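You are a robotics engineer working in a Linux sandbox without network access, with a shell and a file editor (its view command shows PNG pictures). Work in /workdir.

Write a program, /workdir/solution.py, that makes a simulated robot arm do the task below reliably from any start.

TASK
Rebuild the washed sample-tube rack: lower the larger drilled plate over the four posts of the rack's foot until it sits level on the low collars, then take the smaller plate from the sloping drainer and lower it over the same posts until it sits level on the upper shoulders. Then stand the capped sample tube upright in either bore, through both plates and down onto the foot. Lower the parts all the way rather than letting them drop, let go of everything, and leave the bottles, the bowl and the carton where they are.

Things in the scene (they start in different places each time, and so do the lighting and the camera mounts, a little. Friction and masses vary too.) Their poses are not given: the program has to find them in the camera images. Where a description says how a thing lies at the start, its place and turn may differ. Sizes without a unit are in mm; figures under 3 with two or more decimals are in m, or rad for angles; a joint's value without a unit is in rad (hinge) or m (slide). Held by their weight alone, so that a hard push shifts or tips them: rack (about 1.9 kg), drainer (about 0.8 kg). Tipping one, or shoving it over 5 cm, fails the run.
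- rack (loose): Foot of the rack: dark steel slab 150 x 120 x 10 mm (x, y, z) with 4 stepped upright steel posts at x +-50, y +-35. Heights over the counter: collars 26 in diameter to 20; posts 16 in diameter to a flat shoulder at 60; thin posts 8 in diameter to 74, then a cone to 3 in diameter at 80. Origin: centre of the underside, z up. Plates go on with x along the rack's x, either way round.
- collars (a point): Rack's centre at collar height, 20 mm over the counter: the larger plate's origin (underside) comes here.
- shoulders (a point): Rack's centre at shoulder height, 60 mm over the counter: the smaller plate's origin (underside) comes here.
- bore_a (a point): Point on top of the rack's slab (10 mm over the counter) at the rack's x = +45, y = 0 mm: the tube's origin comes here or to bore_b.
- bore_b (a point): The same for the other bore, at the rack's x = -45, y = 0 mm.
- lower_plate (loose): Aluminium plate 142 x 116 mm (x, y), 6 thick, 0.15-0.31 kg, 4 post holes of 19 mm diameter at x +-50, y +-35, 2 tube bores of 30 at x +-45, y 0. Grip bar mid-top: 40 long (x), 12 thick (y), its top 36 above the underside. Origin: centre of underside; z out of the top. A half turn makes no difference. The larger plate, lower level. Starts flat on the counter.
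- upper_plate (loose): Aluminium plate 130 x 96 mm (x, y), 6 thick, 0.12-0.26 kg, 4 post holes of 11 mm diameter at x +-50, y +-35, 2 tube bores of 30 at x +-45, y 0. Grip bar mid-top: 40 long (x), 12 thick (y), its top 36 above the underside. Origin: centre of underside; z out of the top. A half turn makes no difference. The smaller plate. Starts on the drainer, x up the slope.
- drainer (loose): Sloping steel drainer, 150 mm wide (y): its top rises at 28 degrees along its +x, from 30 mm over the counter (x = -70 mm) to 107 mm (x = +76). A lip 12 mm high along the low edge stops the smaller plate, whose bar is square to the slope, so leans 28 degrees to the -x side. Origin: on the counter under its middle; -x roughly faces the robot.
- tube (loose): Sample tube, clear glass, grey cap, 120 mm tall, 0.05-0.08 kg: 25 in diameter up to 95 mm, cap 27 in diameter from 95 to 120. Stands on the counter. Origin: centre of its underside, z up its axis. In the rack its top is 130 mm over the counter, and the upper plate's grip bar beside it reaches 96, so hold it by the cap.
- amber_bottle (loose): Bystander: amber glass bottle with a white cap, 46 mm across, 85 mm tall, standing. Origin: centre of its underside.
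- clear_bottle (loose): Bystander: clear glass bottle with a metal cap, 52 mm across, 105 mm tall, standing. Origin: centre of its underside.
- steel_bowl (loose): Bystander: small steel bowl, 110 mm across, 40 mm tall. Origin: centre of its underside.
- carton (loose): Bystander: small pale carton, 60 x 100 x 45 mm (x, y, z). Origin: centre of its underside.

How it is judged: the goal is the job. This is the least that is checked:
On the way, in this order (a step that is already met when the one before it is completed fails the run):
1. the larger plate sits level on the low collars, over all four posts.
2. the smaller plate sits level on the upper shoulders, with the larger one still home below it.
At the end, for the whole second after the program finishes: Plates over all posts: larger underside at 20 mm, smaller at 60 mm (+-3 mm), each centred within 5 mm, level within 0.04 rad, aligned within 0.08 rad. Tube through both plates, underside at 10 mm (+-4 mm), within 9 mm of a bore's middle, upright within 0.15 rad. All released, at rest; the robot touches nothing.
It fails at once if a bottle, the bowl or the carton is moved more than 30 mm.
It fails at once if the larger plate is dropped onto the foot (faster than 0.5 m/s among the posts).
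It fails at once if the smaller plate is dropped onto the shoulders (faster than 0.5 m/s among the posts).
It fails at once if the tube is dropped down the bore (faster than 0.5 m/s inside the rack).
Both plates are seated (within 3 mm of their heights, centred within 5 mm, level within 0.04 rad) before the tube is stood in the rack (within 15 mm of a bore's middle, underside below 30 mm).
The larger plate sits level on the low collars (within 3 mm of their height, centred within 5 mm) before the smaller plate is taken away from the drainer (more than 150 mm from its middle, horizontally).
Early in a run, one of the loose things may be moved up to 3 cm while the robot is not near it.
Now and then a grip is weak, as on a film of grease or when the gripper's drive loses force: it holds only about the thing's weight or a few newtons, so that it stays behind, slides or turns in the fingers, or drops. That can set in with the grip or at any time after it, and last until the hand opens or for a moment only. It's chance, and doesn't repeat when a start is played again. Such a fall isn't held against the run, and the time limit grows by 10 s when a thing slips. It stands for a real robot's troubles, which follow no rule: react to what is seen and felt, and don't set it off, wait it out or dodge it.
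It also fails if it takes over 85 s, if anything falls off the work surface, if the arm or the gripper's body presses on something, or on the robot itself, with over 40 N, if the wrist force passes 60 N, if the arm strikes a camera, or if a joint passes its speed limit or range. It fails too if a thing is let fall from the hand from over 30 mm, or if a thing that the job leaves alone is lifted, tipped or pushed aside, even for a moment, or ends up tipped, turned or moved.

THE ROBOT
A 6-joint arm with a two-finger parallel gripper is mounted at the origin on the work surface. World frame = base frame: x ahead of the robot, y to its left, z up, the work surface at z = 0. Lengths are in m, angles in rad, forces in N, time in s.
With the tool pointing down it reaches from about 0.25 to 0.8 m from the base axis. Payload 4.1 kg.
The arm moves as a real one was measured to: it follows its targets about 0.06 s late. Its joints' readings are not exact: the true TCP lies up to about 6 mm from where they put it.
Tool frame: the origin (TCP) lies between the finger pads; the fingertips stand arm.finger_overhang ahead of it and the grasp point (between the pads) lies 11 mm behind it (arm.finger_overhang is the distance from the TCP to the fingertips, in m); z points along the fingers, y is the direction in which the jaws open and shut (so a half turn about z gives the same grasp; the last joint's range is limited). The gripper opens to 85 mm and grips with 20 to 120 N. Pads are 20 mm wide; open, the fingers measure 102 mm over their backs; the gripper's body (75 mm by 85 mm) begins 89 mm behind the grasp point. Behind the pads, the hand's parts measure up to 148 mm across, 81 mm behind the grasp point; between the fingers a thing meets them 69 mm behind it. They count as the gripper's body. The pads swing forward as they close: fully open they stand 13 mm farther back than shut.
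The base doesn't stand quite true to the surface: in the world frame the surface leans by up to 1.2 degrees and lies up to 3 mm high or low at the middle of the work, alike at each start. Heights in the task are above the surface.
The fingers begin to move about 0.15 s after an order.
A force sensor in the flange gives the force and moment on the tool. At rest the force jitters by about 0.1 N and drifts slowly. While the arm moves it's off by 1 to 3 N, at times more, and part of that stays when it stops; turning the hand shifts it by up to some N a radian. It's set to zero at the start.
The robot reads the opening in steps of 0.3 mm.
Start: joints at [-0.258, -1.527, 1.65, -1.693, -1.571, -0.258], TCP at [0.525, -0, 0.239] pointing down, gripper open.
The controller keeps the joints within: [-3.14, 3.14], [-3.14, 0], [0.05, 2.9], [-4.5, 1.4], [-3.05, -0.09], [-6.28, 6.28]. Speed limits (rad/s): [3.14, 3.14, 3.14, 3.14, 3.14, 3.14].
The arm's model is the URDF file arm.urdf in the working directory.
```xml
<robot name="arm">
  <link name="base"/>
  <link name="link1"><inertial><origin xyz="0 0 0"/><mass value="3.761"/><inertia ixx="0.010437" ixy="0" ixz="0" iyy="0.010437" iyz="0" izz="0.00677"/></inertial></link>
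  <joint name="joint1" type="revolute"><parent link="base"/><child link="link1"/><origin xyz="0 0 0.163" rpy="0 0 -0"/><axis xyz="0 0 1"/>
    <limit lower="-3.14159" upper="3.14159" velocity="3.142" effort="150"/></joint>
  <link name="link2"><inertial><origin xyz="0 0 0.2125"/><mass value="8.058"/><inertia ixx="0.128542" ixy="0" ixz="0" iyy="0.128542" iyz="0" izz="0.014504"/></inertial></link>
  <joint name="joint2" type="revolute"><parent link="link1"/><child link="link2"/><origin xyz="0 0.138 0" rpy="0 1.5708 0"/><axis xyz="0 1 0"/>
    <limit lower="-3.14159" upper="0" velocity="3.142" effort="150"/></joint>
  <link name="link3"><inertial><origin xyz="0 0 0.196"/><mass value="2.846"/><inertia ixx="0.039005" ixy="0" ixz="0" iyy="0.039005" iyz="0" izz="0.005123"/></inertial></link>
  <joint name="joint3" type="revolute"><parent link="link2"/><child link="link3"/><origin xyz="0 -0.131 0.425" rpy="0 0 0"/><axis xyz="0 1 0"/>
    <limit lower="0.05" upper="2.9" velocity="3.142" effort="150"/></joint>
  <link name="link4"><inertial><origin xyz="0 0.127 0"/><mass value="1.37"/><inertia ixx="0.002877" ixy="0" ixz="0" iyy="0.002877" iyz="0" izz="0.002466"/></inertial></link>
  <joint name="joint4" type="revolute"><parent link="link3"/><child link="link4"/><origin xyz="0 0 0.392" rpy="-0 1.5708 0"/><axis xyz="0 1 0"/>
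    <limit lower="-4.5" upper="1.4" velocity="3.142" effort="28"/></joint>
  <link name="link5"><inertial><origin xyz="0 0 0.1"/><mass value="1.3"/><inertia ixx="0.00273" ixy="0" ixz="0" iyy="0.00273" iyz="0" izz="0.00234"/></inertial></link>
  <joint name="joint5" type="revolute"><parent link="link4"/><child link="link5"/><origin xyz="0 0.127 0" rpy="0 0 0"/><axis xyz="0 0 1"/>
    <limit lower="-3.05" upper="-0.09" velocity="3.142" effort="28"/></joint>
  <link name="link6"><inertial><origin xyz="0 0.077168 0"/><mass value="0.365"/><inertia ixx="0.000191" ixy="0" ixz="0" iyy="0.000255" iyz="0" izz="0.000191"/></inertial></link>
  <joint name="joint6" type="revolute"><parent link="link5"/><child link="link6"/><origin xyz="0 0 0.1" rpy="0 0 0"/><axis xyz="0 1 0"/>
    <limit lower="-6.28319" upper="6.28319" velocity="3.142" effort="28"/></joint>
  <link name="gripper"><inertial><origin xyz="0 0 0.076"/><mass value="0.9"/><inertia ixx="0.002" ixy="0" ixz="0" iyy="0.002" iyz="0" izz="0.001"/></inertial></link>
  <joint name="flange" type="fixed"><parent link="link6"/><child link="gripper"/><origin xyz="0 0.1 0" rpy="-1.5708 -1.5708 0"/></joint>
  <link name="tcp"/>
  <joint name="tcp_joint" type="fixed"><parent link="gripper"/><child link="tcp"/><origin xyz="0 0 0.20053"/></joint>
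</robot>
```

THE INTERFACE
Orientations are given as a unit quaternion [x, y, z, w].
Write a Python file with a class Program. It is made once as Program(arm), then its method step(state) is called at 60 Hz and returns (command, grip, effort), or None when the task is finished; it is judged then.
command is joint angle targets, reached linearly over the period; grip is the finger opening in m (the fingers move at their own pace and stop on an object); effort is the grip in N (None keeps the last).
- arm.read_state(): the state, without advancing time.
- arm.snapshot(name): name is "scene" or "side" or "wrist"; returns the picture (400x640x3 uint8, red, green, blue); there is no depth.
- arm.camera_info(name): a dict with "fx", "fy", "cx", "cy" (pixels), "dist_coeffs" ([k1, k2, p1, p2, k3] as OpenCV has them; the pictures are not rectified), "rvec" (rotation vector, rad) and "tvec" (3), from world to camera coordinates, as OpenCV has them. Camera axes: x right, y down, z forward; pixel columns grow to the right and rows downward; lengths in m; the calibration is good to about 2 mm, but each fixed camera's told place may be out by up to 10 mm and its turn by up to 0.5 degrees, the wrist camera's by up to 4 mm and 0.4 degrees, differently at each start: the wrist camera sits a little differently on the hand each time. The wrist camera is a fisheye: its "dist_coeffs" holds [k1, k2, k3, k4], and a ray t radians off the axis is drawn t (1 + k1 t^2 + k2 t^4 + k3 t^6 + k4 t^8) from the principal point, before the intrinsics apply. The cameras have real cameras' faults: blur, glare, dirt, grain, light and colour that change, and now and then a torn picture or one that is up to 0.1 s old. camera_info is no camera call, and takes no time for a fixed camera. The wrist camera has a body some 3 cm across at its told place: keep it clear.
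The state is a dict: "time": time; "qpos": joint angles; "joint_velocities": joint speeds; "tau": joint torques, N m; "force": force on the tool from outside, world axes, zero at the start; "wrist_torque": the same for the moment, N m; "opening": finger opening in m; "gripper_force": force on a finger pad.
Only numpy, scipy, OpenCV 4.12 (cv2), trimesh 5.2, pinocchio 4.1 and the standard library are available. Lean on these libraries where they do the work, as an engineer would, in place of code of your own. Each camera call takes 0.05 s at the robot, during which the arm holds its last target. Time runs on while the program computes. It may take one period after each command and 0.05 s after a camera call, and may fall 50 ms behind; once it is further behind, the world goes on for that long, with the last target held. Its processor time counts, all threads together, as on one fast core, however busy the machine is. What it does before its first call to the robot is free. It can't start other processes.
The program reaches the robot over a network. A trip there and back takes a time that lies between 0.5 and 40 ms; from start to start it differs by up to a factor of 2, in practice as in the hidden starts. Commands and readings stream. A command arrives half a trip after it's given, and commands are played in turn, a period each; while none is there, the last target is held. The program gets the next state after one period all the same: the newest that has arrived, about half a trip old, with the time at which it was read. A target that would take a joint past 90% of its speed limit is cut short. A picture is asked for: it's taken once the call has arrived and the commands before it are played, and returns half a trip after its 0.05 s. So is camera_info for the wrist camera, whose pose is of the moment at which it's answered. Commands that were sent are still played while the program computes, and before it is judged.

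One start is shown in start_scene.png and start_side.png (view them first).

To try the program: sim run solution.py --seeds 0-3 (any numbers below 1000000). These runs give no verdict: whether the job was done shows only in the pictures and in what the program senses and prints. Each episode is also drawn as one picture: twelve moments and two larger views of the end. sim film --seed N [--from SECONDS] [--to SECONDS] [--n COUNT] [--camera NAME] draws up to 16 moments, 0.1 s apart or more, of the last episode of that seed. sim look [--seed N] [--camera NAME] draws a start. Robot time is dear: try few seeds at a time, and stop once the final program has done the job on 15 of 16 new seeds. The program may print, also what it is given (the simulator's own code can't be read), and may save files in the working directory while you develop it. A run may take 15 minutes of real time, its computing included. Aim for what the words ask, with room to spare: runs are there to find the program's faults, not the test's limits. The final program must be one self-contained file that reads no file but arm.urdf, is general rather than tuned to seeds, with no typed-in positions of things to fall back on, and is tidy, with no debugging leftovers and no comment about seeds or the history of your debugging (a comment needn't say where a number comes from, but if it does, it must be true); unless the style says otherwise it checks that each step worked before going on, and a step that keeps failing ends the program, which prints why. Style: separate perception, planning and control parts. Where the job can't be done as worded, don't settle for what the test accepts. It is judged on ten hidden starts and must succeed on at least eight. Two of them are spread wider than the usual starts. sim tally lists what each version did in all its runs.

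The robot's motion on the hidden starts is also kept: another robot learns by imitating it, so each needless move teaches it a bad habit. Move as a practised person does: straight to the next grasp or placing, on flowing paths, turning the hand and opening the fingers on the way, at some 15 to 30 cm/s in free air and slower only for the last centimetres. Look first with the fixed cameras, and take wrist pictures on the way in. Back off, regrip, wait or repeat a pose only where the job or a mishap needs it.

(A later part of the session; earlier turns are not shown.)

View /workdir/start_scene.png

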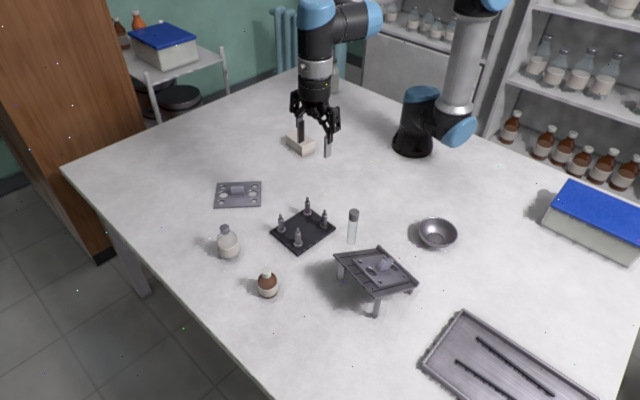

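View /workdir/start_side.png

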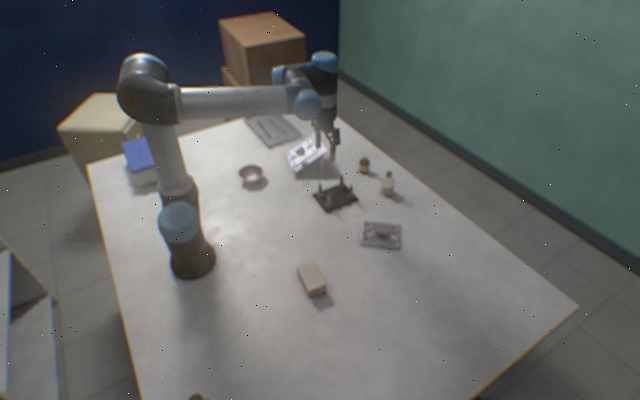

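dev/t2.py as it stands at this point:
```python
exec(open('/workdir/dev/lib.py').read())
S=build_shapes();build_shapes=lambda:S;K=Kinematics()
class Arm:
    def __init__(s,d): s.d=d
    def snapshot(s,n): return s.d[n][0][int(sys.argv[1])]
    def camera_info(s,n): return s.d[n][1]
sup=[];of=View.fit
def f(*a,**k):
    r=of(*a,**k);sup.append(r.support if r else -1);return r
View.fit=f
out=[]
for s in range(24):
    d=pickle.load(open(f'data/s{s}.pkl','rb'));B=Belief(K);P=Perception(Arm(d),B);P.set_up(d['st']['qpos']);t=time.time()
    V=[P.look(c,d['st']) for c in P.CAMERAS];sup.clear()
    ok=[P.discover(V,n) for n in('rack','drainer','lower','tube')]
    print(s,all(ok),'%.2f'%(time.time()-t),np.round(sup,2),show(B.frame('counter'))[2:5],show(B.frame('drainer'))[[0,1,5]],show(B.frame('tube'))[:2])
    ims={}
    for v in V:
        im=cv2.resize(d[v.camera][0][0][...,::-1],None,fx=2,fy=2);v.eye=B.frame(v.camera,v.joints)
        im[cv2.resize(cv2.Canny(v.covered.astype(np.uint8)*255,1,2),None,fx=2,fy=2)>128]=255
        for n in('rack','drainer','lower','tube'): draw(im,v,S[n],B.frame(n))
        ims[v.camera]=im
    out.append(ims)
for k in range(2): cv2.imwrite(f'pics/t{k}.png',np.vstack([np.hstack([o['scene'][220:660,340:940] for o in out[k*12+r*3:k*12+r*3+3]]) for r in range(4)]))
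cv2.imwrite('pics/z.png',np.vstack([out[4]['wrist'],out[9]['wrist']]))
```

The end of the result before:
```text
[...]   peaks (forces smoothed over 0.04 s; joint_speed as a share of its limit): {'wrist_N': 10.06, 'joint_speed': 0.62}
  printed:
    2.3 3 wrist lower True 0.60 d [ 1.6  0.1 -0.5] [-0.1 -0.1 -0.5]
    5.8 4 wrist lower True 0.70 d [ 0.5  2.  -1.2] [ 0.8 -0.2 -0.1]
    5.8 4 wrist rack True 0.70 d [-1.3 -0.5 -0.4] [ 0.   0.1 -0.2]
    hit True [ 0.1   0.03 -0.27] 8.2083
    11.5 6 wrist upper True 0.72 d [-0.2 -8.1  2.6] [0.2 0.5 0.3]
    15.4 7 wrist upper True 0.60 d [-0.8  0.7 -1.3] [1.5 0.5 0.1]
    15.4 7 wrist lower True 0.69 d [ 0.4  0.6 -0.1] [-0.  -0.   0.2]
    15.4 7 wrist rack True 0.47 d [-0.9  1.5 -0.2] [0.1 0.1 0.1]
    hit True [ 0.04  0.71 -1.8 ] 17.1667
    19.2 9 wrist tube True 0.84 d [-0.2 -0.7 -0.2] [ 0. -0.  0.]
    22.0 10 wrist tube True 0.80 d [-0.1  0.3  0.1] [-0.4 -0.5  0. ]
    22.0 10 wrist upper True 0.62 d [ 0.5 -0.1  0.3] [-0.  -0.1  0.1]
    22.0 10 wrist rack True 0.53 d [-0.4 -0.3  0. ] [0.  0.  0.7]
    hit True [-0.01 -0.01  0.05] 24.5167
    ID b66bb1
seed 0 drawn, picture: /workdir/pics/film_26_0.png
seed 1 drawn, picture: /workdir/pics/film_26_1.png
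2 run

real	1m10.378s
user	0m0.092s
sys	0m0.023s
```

```bash
cd /workdir; cat > dev/v.py <<'E'
exec(open('/workdir/dev/lib.py').read())
L=pickle.load(open(f'data/{sys.argv[1]}.pkl','rb'));S=build_shapes();K=Kinematics();ims=[]
for i in map(int,sys.argv[2].split(',')):
    c,st,pic,b=L['looks'][i];tr=[t for t in L['tracks'] if t[0]==i]
    B=Belief(K);B.__dict__.update(tr[-1][3] if tr else b);q=st['qpos'];le=Lens(L['info'][c],c=='wrist');eye=B.frame(c,q)
    v=View(c,le,eye,q,pic,hand_mask(le,inverse(B.frame('hand',q))@eye,st['opening'],(400,640)))
    k=3;im=cv2.resize((255*(pic[...,::-1]/255.)**.7).astype(np.uint8),None,fx=k,fy=k,interpolation=cv2.INTER_CUBIC)
    im[cv2.Canny(cv2.resize(v.covered.astype(np.uint8)*255,None,fx=k,fy=k),100,200)>128]=(255,128,0)
    for n in {t[1] for t in tr}: draw(im,v,S[n],B.frame(n,q),(0,255,0) if B.parent[n]!='hand' else (0,0,255),k,[(S[o],B.frame(o,q)) for o in S if o!=n and o in B.local and o!='drainer'])
    x0,y0=(190,90) if c=='wrist' else (210,110)
    im=im[y0*k:(y0+220)*k,x0*k:(x0+220)*k].copy();cv2.putText(im,'%d t=%.1f'%(i,st['time']),(5,20),0,.6,(0,255,255));ims.append(im)
while len(ims)%3: ims.append(ims[0]*0)
cv2.imwrite('pics/z.png',np.vstack([np.hstack(ims[i:i+3]) for i in range(0,len(ims),3)]))
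E
python3 dev/v.py A0 3,4,5,6,7,8,9,10,11
cat > dev/s.py <<'E'
exec(open('/workdir/dev/lib.py').read())
L=pickle.load(open(f'data/{sys.argv[1]}.pkl','rb'));K=Kinematics();a,b,n=map(float,sys.argv[2:5])
for st,r in [x for x in L['st'] if a<=x[0]['time']<=b and x[1]][::int(n)]:
    print('%.2f'%st['time'],(K.forward(st['qpos'])[:3,3]*1e3).round(1),'cz %.1f'%(K.forward(r[0])[2,3]*1e3),'F',st['force'].round(1),'M',st['wrist_torque'].round(2),'o %.1f/%.0f g %.0f'%(st['opening']*1e3,r[1]*1e3,st['gripper_force']))
E
python3 dev/s.py A0 3.3 9.2 4;python3 dev/s.py A0 14.4 16.4 2
```

View /workdir/pics/z.png

View /workdir/pics/film_26_0.png

```text
3.30 [581.7 300.4  16.3] cz 12.7 F [ 6.  -5.6 -0.9] M [-0.16 -0.2  -0.06] o 54.9/55 g 0
3.37 [581.7 300.3  13. ] cz 12.0 F [ 5.7 -6.5 -0.5] M [-0.18 -0.21 -0.06] o 54.9/55 g 0
3.43 [581.7 300.3  11.8] cz 12.0 F [ 5.7 -5.6 -0.2] M [-0.16 -0.19 -0.05] o 54.9/0 g 0
3.50 [581.8 300.3  11.9] cz 12.0 F [ 5.7 -5.2  0.2] M [-0.16 -0.19 -0.05] o 54.9/0 g 0
3.57 [581.8 300.4  12. ] cz 12.0 F [ 5.6 -5.4  0.2] M [-0.16 -0.2  -0.06] o 54.3/0 g 0
3.63 [581.8 300.4  12. ] cz 12.0 F [ 5.4 -5.4 -0.3] M [-0.17 -0.2  -0.06] o 45.5/0 g 0
3.70 [581.8 300.4  12. ] cz 12.0 F [ 5.5 -5.3 -0.1] M [-0.16 -0.2  -0.06] o 35.2/0 g 0
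3.77 [581.8 300.4  12. ] cz 12.0 F [ 5.6 -5.4 -0.1] M [-0.16 -0.19 -0.06] o 25.3/0 g 0
3.83 [581.8 300.4  12. ] cz 12.0 F [ 5.4 -5.6  0. ] M [-0.16 -0.2  -0.06] o 15.3/0 g 0
3.90 [582.  300.4  12.3] cz 12.0 F [ 5.6 -5.7  2.5] M [-0.19 -0.14 -0.06] o 8.6/0 g 52
3.97 [582.  300.4  12.3] cz 12.1 F [ 5.6 -5.4  2.3] M [-0.14 -0.17 -0.06] o 8.6/0 g 52
4.03 [582.  300.4  12.3] cz 13.0 F [ 6.2 -5.   0.8] M [-0.08 -0.39 -0.05] o 8.6/0 g 52
4.10 [581.7 300.4  12.7] cz 16.4 F [ 5.8 -5.7 -3.1] M [-0.16 -0.19 -0.06] o 8.6/0 g 51
4.17 [581.5 300.4  15.3] cz 21.9 F [ 5.8 -5.8 -3.4] M [-0.15 -0.19 -0.06] o 8.6/0 g 51
4.23 [581.5 300.4  20.4] cz 29.4 F [ 6.4 -6.5 -3. ] M [-0.18 -0.22 -0.06] o 8.6/0 g 51
4.30 [581.6 300.5  27.5] cz 39.9 F [ 6.5 -5.8 -3.8] M [-0.16 -0.21 -0.07] o 8.6/0 g 51
4.37 [581.6 300.7  37.4] cz 54.2 F [ 5.3 -5.5 -4.3] M [-0.17 -0.19 -0.07] o 8.6/0 g 51
4.43 [581.6 300.9  50.9] cz 72.2 F [ 5.7 -5.2 -3.8] M [-0.14 -0.21 -0.05] o 8.6/0 g 51
4.50 [581.7 301.2  68.2] cz 92.0 F [ 6.2 -5.8 -3.9] M [-0.18 -0.2  -0.06] o 8.6/0 g 51
4.57 [581.9 301.4  87.9] cz 111.7 F [ 7.1 -5.1 -3.1] M [-0.1  -0.25 -0.06] o 8.6/0 g 51
4.63 [581.2 300.2 107.9] cz 130.3 F [ 7.2 -3.9 -2.6] M [ 0.04 -0.29 -0.06] o 8.6/0 g 51
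4.70 [578.7 295.4 126.9] cz 145.4 F [ 6.7 -4.5 -1. ] M [ 0.12 -0.35 -0.06] o 8.6/0 g 51
4.77 [573.5 285.6 142.7] cz 154.7 F [ 5.8 -4.9 -0.3] M [ 0.1  -0.33 -0.05] o 8.6/0 g 51
4.83 [566.  271.2 153.4] cz 158.5 F [ 6.7 -4.2 -0.9] M [-0.01 -0.28 -0.06] o 8.6/0 g 51
4.90 [557.1 254.3 158.2] cz 159.0 F [ 6.4 -5.2 -0.6] M [-0.14 -0.19 -0.07] o 8.6/0 g 51
4.97 [548.1 237.5 159.2] cz 158.7 F [ 5.7 -4.3 -1. ] M [-0.2  -0.13 -0.05] o 8.6/0 g 51
5.03 [539.8 222.1 158.8] cz 158.3 F [ 5.8 -3.6 -2.6] M [-0.12 -0.16 -0.06] o 8.6/0 g 51
5.10 [532.1 207.6 158.3] cz 158.0 F [ 3.2 -2.1 -3.3] M [-0.06 -0.14 -0.04] o 8.6/0 g 51
5.17 [524.5 193.2 157.9] cz 157.6 F [ 3.4 -3.5 -3.1] M [ 0.01 -0.17 -0.04] o 8.6/0 g 51
5.23 [516.5 178.  157.5] cz 157.2 F [ 4.2 -1.6 -2.7] M [ 0.07 -0.16 -0.02] o 8.6/0 g 51
5.30 [507.8 161.6 157.1] cz 156.8 F [ 3.7 -1.2 -3.2] M [-0.02 -0.09 -0.02] o 8.6/0 g 51
5.37 [499.6 145.9 156.7] cz 156.5 F [ 1.5 -1.4 -1.9] M [-0.16  0.02 -0.01] o 8.6/0 g 51
5.43 [492.9 133.3 156.5] cz 156.3 F [ 1.4 -1.8 -2.7] M [-0.2   0.03 -0.02] o 8.6/0 g 51
5.50 [488.1 124.2 156.3] cz 156.2 F [ 0.6 -1.7 -2.6] M [-0.18  0.04 -0.01] o 8.6/0 g 51
5.57 [485.2 118.6 156.2] cz 156.2 F [ 0.8 -1.7 -2. ] M [-0.16  0.04 -0.02] o 8.6/0 g 51
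5.63 [484.1 116.4 156.2] cz 156.2 F [ 1.  -0.5 -2.3] M [-0.08 -0.01 -0.02] o 8.6/0 g 51
5.70 [483.8 116.  156.1] cz 156.2 F [ 1.5 -0.3 -2.5] M [-0.   -0.05 -0.01] o 8.6/0 g 51
5.77 [483.8 116.  156. ] cz 156.2 F [ 1.9 -0.3 -2.6] M [ 0.02 -0.06 -0.01] o 8.6/0 g 51
5.89 [483.8 116.1 156. ] cz 156.2 F [ 1.6 -0.1 -2.4] M [ 0.04 -0.05 -0.01] o 8.6/0 g 51
5.96 [484.  115.7 156. ] cz 156.1 F [ 1.6  0.4 -2.5] M [ 0.1  -0.02 -0.01] o 8.6/0 g 51
6.03 [484.7 113.3 156. ] cz 155.6 F [ 1.   1.7 -1.9] M [ 0.23  0.03 -0.01] o 8.6/0 g 51
6.09 [486.7 107.4 155.6] cz 153.6 F [ 1.5  1.4 -2.6] M [ 0.22  0.03 -0.01] o 8.6/0 g 51
6.16 [490.   97.9 153.9] cz 147.5 F [ 0.5  1.  -1.1] M [ 0.18  0.02 -0.  ] o 8.6/0 g 51
6.22 [494.2  85.6 148.8] cz 135.2 F [ 0.5 -1.4 -0.1] M [-0.   -0.04 -0.01] o 8.6/0 g 51
6.29 [498.1  73.8 137.9] cz 120.4 F [ 1.4 -2.7  0.1] M [-0.22 -0.18 -0.01] o 8.6/0 g 51
6.36 [500.1  66.6 123.2] cz 108.0 F [ 2.1 -2.5 -2.6] M [-0.21 -0.17 -0.01] o 8.6/0 g 51
6.42 [500.5  64.1 109.9] cz 98.9 F [ 0.9 -0.9 -3.7] M [-0.03 -0.1  -0.01] o 8.6/0 g 51
6.49 [500.4  63.6 100. ] cz 92.4 F [ 1.  -0.6 -3.6] M [ 0.04 -0.07 -0.01] o 8.6/0 g 51
6.56 [500.4  63.6  93.1] cz 87.8 F [ 0.6 -1.2 -3.1] M [ 0.06 -0.07 -0.01] o 8.6/0 g 51
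6.62 [500.4  63.6  88.2] cz 84.3 F [ 1.1 -0.4 -2.2] M [ 0.06 -0.07 -0.01] o 8.6/0 g 51
6.69 [500.5  63.5  84.6] cz 81.6 F [ 2.4 -0.1 -2.3] M [ 0.06 -0.1  -0.02] o 8.6/0 g 51
6.76 [500.6  63.5  81.9] cz 79.6 F [ 1.1 -0.4 -2.1] M [ 0.06 -0.07 -0.01] o 8.6/0 g 51
6.83 [500.5  63.4  79.7] cz 78.1 F [ 1.8 -0.4 -2.3] M [ 0.06 -0.07 -0.01] o 8.6/0 g 51
6.89 [500.5  63.4  78.1] cz 76.7 F [ 1.6 -0.4 -1.4] M [ 0.08 -0.08 -0.01] o 8.6/0 g 51
6.96 [500.6  63.4  76.8] cz 75.4 F [ 1.2 -0.5 -1.9] M [ 0.05 -0.06 -0.01] o 8.6/0 g 51
7.03 [500.6  63.4  75.5] cz 74.1 F [ 1.6 -0.8 -2.6] M [ 0.04 -0.06 -0.02] o 8.6/0 g 51
7.09 [500.6  63.4  74.1] cz 72.7 F [ 1.  -0.1 -2. ] M [ 0.06 -0.05 -0.  ] o 8.6/0 g 51
7.16 [500.6  63.3  72.8] cz 71.2 F [ 1.7 -0.  -1.3] M [ 0.06 -0.07 -0.01] o 8.6/0 g 51
7.22 [500.6  63.3  71.3] cz 69.1 F [ 1.8 -0.2 -2. ] M [ 0.06 -0.08 -0.02] o 8.6/0 g 51
7.29 [500.6  63.3  69.4] cz 66.1 F [ 1.4 -0.6 -2.2] M [ 0.04 -0.07 -0.02] o 8.6/0 g 51
7.36 [500.6  63.2  66.6] cz 62.3 F [ 1.7 -0.6 -1.7] M [ 0.05 -0.06 -0.01] o 8.6/0 g 51
7.42 [500.6  63.2  62.9] cz 58.1 F [ 1.3 -0.3 -2.4] M [ 0.05 -0.08 -0.01] o 8.6/0 g 51
7.49 [500.6  63.1  58.7] cz 53.7 F [ 1.7  0.1 -1.3] M [ 0.07 -0.08 -0.02] o 8.6/0 g 51
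7.56 [500.5  63.1  54.3] cz 49.2 F [ 1.9 -0.  -1.9] M [ 0.06 -0.07 -0.01] o 8.6/0 g 51
7.62 [500.5  63.   49.9] cz 45.5 F [ 1.6 -0.2 -3.1] M [ 0.06 -0.09 -0.  ] o 8.6/0 g 51
7.69 [500.4  63.   46. ] cz 42.7 F [ 1.7 -0.  -2.3] M [ 0.06 -0.07 -0.01] o 8.6/0 g 51
7.76 [500.5  62.9  43.1] cz 40.7 F [ 1.9 -0.  -2.2] M [ 0.06 -0.1  -0.02] o 8.6/0 g 51
7.83 [500.4  62.9  40.8] cz 39.2 F [ 1.6 -0.5 -2.4] M [ 0.05 -0.07 -0.01] o 8.6/0 g 51
7.89 [500.4  62.9  39.2] cz 38.0 F [ 2.1 -0.3 -1.9] M [ 0.05 -0.08 -0.01] o 8.6/0 g 51
7.96 [500.4  62.8  38. ] cz 37.0 F [ 1.4 -0.6 -2.1] M [ 0.05 -0.07 -0.01] o 8.6/0 g 51
8.03 [500.6  62.8  37.1] cz 36.0 F [ 0.4 -1.2  4.1] M [ 0.03  0.09 -0.01] o 8.6/0 g 52
8.09 [500.9  62.7  36.8] cz 37.0 F [-0.5 -0.3  8.1] M [0.29 0.35 0.01] o 8.6/0 g 52
8.16 [500.9  62.9  37.2] cz 37.0 F [1.9 0.5 1.6] M [ 0.42 -0.28  0.03] o 8.6/0 g 52
8.22 [500.9  62.9  37.2] cz 37.0 F [2.3 0.2 1.9] M [ 0.38 -0.4   0.01] o 8.6/0 g 52
8.35 [500.9  62.9  37.2] cz 37.0 F [2.  0.2 2.3] M [ 0.37 -0.36  0.01] o 8.6/21 g 52
8.42 [500.9  62.9  37.2] cz 37.0 F [2.2 0.4 2. ] M [ 0.39 -0.36  0.02] o 8.6/21 g 52
8.48 [500.9  62.9  37.2] cz 37.0 F [2.1 0.2 0.7] M [ 0.26 -0.31  0.01] o 11.0/21 g 17
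8.55 [500.7  62.8  37. ] cz 37.0 F [ 1.6 -0.2 -0.3] M [ 0.05 -0.08 -0.02] o 19.9/55 g 0
8.62 [500.7  62.8  37. ] cz 38.0 F [ 1.6 -0.6 -0.2] M [ 0.05 -0.08 -0.02] o 20.7/55 g 0
8.68 [500.6  62.8  37.7] cz 41.4 F [ 1.5 -0.4 -1.3] M [ 0.04 -0.07 -0.02] o 20.7/55 g 0
8.75 [500.5  62.9  40.6] cz 46.8 F [ 2.2 -0.1 -1.5] M [ 0.04 -0.08 -0.02] o 25.3/55 g 0
8.82 [500.6  63.1  45.6] cz 54.3 F [ 1.1  0.1 -2. ] M [ 0.05 -0.06 -0.01] o 35.2/55 g 0
8.88 [500.7  63.4  52.7] cz 64.8 F [ 1.4 -0.3 -2.2] M [ 0.04 -0.06 -0.01] o 45.2/55 g 0
8.95 [500.7  63.7  62.7] cz 79.1 F [ 0.  -1.5 -2.2] M [ 0.01 -0.05 -0.02] o 54.3/55 g 0
9.02 [500.9  64.2  76.2] cz 97.0 F [ 1.1 -0.5 -1.9] M [ 0.05 -0.05 -0.01] o 54.9/55 g 0
9.08 [501.2  64.1  93.4] cz 116.4 F [ 0.2 -0.4 -0.9] M [ 0.13 -0.04 -0.02] o 54.9/55 g 0
9.15 [502.2  61.8 112.8] cz 134.1 F [ 1.9  1.3 -0.1] M [ 0.24 -0.04 -0.02] o 54.9/55 g 0
14.41 [480.6  22.7 155.3] cz 155.5 F [ 1.5 -0.9 -2. ] M [-0.01 -0.06 -0.02] o 8.3/0 g 51
14.50 [480.6  22.7 155.3] cz 155.5 F [ 1.5 -0.8 -2.1] M [-0.01 -0.06 -0.01] o 8.3/0 g 51
14.53 [480.6  22.7 155.3] cz 155.5 F [ 1.8 -1.1 -1.9] M [-0.03 -0.05 -0.01] o 8.3/0 g 51
14.57 [480.7  22.8 155.3] cz 155.5 F [ 1.4 -1.5 -1.8] M [-0.07 -0.03 -0.02] o 8.3/0 g 51
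14.60 [480.8  23.1 155.3] cz 155.4 F [ 1.5 -1.4 -2.1] M [-0.12 -0.   -0.02] o 8.3/0 g 51
14.63 [481.2  23.9 155.3] cz 155.2 F [ 1.2 -2.3 -2.5] M [-0.17  0.01 -0.01] o 8.3/0 g 51
14.67 [481.8  25.4 155.2] cz 154.8 F [ 1.2 -1.7 -1.9] M [-0.17  0.03 -0.01] o 8.3/0 g 51
14.70 [482.8  27.8 155.1] cz 154.0 F [ 0.9 -2.2 -2.1] M [-0.2   0.04 -0.03] o 8.3/0 g 51
14.73 [484.2  31.1 154.8] cz 152.4 F [ 0.8 -2.4 -1.5] M [-0.21  0.04 -0.02] o 8.3/0 g 51
14.77 [486.   35.2 154.2] cz 149.5 F [ 1.3 -1.2 -0.2] M [-0.16  0.03 -0.01] o 8.3/0 g 51
14.80 [488.1  40.2 152.8] cz 145.1 F [ 0.9 -2.1 -0.2] M [-0.14  0.02 -0.02] o 8.3/0 g 51
14.83 [490.5  45.7 150.5] cz 139.3 F [ 0.6 -1.3 -0.6] M [-0.07 -0.04 -0.02] o 8.3/0 g 51
14.87 [493.   51.4 146.8] cz 132.7 F [ 1.2 -0.8 -1.1] M [ 0.08 -0.11 -0.01] o 8.3/0 g 51
14.90 [495.2  56.7 141.6] cz 126.0 F [ 1.3  0.1 -0.9] M [ 0.24 -0.17 -0.01] o 8.3/0 g 51
14.93 [496.9  61.  135.3] cz 120.0 F [ 2.4  1.2 -1.6] M [ 0.33 -0.21 -0.  ] o 8.3/0 g 51
14.97 [498.   64.1 128.6] cz 114.8 F [ 1.7  0.9 -1.6] M [ 0.32 -0.19 -0.01] o 8.3/0 g 51
15.00 [498.5  66.1 122.3] cz 110.5 F [ 1.6  0.4 -3.6] M [ 0.25 -0.16 -0.01] o 8.3/0 g 51
15.03 [498.8  67.1 116.6] cz 107.1 F [ 1.6 -0.4 -3. ] M [ 0.17 -0.13 -0.01] o 8.3/0 g 51
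15.07 [498.9  67.5 111.8] cz 104.4 F [ 1.4  0.2 -2.7] M [ 0.13 -0.1  -0.02] o 8.3/0 g 51
15.10 [498.9  67.7 108. ] cz 102.2 F [ 1.4  0.6 -2.5] M [ 0.1  -0.08 -0.01] o 8.3/0 g 51
15.13 [498.9  67.6 104.9] cz 100.5 F [ 0.4 -0.3 -2.9] M [ 0.06 -0.06 -0.01] o 8.3/0 g 51
15.17 [498.9  67.6 102.6] cz 99.2 F [ 0.8 -0.3 -2.5] M [ 0.05 -0.07 -0.01] o 8.3/0 g 51
15.20 [499.   67.5 100.8] cz 98.0 F [ 1.6 -0.9 -2. ] M [ 0.05 -0.09 -0.02] o 8.3/0 g 51
15.23 [499.   67.4  99.3] cz 97.0 F [ 1.6 -0.8 -1. ] M [ 0.03 -0.04 -0.01] o 8.3/0 g 52
15.27 [499.2  67.3  98.3] cz 96.0 F [ 4.  -2.4 -0.4] M [-0.62 -0.72 -0.05] o 8.3/0 g 51
15.30 [499.4  67.1  97.4] cz 95.0 F [ 3.4 -4.5  0.8] M [-1.1  -0.66 -0.07] o 8.3/0 g 52
15.33 [499.6  66.9  96.5] cz 94.0 F [ 3.6 -5.1  1.8] M [-1.49 -0.79 -0.07] o 8.3/0 g 52
15.37 [499.7  66.7  95.6] cz 93.0 F [ 4.  -6.5  2.3] M [-1.77 -0.89 -0.05] o 8.3/0 g 52
15.40 [499.8  66.6  94.7] cz 92.0 F [ 3.7 -5.9  2.3] M [-1.6  -0.81 -0.03] o 8.3/0 g 52
15.43 [499.8  66.6  93.7] cz 91.0 F [ 3.8 -5.6  1.9] M [-1.48 -0.76 -0.02] o 8.3/0 g 52
15.47 [499.8  66.7  92.8] cz 92.8 F [ 2.6 -5.2  6.1] M [-1.4 -0.5  0. ] o 8.3/0 g 52
15.50 [499.7  66.6  91.8] cz 92.8 F [ 5.2 -5.6 -2.2] M [-1.45 -1.21  0.01] o 8.3/0 g 51
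15.53 [499.5  66.5  91.8] cz 92.8 F [ 2.2 -2.8 -3. ] M [-0.6  -0.39 -0.01] o 8.3/0 g 51
15.57 [499.7  66.5  92.4] cz 92.8 F [ 2.4 -1.8 -1.9] M [-0.28 -0.23 -0.01] o 8.3/0 g 51
15.60 [499.7  66.5  92.6] cz 92.8 F [ 2.2 -2.  -2. ] M [-0.22 -0.19 -0.01] o 8.3/0 g 51
15.63 [499.8  66.5  92.7] cz 92.8 F [ 2.7 -1.6 -2.5] M [-0.26 -0.25 -0.02] o 8.3/0 g 51
15.67 [499.7  66.5  92.7] cz 92.8 F [ 2.6 -1.7 -2.6] M [-0.28 -0.28 -0.02] o 8.3/20 g 51
15.76 [499.7  66.5  92.7] cz 92.8 F [ 3.  -1.6 -2.3] M [-0.29 -0.3  -0.02] o 8.3/20 g 51
15.79 [499.7  66.5  92.7] cz 92.8 F [ 2.9 -1.5 -2.5] M [-0.3  -0.3  -0.02] o 8.3/20 g 51
15.82 [499.7  66.5  92.7] cz 92.8 F [ 2.7 -1.7 -2.7] M [-0.3  -0.3  -0.01] o 8.3/20 g 51
15.86 [499.7  66.5  92.7] cz 92.8 F [ 2.7 -1.7 -2.5] M [-0.3  -0.3  -0.01] o 8.3/20 g 51
15.89 [499.7  66.5  92.7] cz 92.8 F [ 2.7 -2.  -2.5] M [-0.37 -0.26 -0.01] o 8.9/20 g 44
15.93 [499.7  66.5  92.7] cz 92.8 F [ 2.1  0.2 -1.1] M [ 0.13 -0.08 -0.02] o 13.2/20 g 0
15.96 [499.7  66.6  92.7] cz 92.8 F [ 2.  -0.4 -0.5] M [ 0.05 -0.09 -0.01] o 18.0/20 g 0
15.99 [499.8  66.6  92.7] cz 92.9 F [ 1.9 -0.4 -0.4] M [ 0.05 -0.09 -0.01] o 20.2/55 g 0
16.02 [499.8  66.7  92.8] cz 93.3 F [ 2.2 -0.6 -0.5] M [ 0.04 -0.08 -0.02] o 20.4/55 g 0
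16.06 [499.7  66.7  92.9] cz 94.4 F [ 2.3 -0.4 -0.9] M [ 0.04 -0.09 -0.02] o 20.4/55 g 0
16.09 [499.7  66.7  93.2] cz 96.1 F [ 2.  -0.1 -0.9] M [ 0.05 -0.08 -0.02] o 20.4/55 g 0
16.12 [499.6  66.7  94. ] cz 98.4 F [ 1.8 -0.3 -1.7] M [ 0.05 -0.06 -0.02] o 20.4/55 g 0
16.16 [499.6  66.7  95.4] cz 101.1 F [ 1.6 -0.3 -1.7] M [ 0.05 -0.07 -0.01] o 22.9/55 g 0
16.19 [499.6  66.7  97.4] cz 104.2 F [ 2.4 -0.6 -1.6] M [ 0.03 -0.08 -0.01] o 27.4/55 g 0
16.23 [499.7  66.6 100. ] cz 108.0 F [ 1.9 -0.4 -1.2] M [ 0.06 -0.07 -0.01] o 32.5/55 g 0
16.26 [499.7  66.5 103. ] cz 112.3 F [ 1.4 -0.4 -1.5] M [ 0.07 -0.04 -0.01] o 37.4/55 g 0
16.29 [499.8  66.2 106.5] cz 117.4 F [ 1.6 -0.7 -1.6] M [ 0.08 -0.06 -0.01] o 42.5/55 g 0
16.32 [499.8  65.6 110.7] cz 123.2 F [ 1.4 -0.  -1.3] M [ 0.11 -0.05 -0.01] o 47.6/55 g 0
16.36 [499.9  64.6 115.5] cz 129.6 F [ 2.  -0.2 -2.1] M [ 0.14 -0.06 -0.01] o 52.5/55 g 0
16.39 [500.   62.9 121. ] cz 136.3 F [ 0.8 -0.2 -1.5] M [ 0.18 -0.05 -0.01] o 54.9/55 g 0
```

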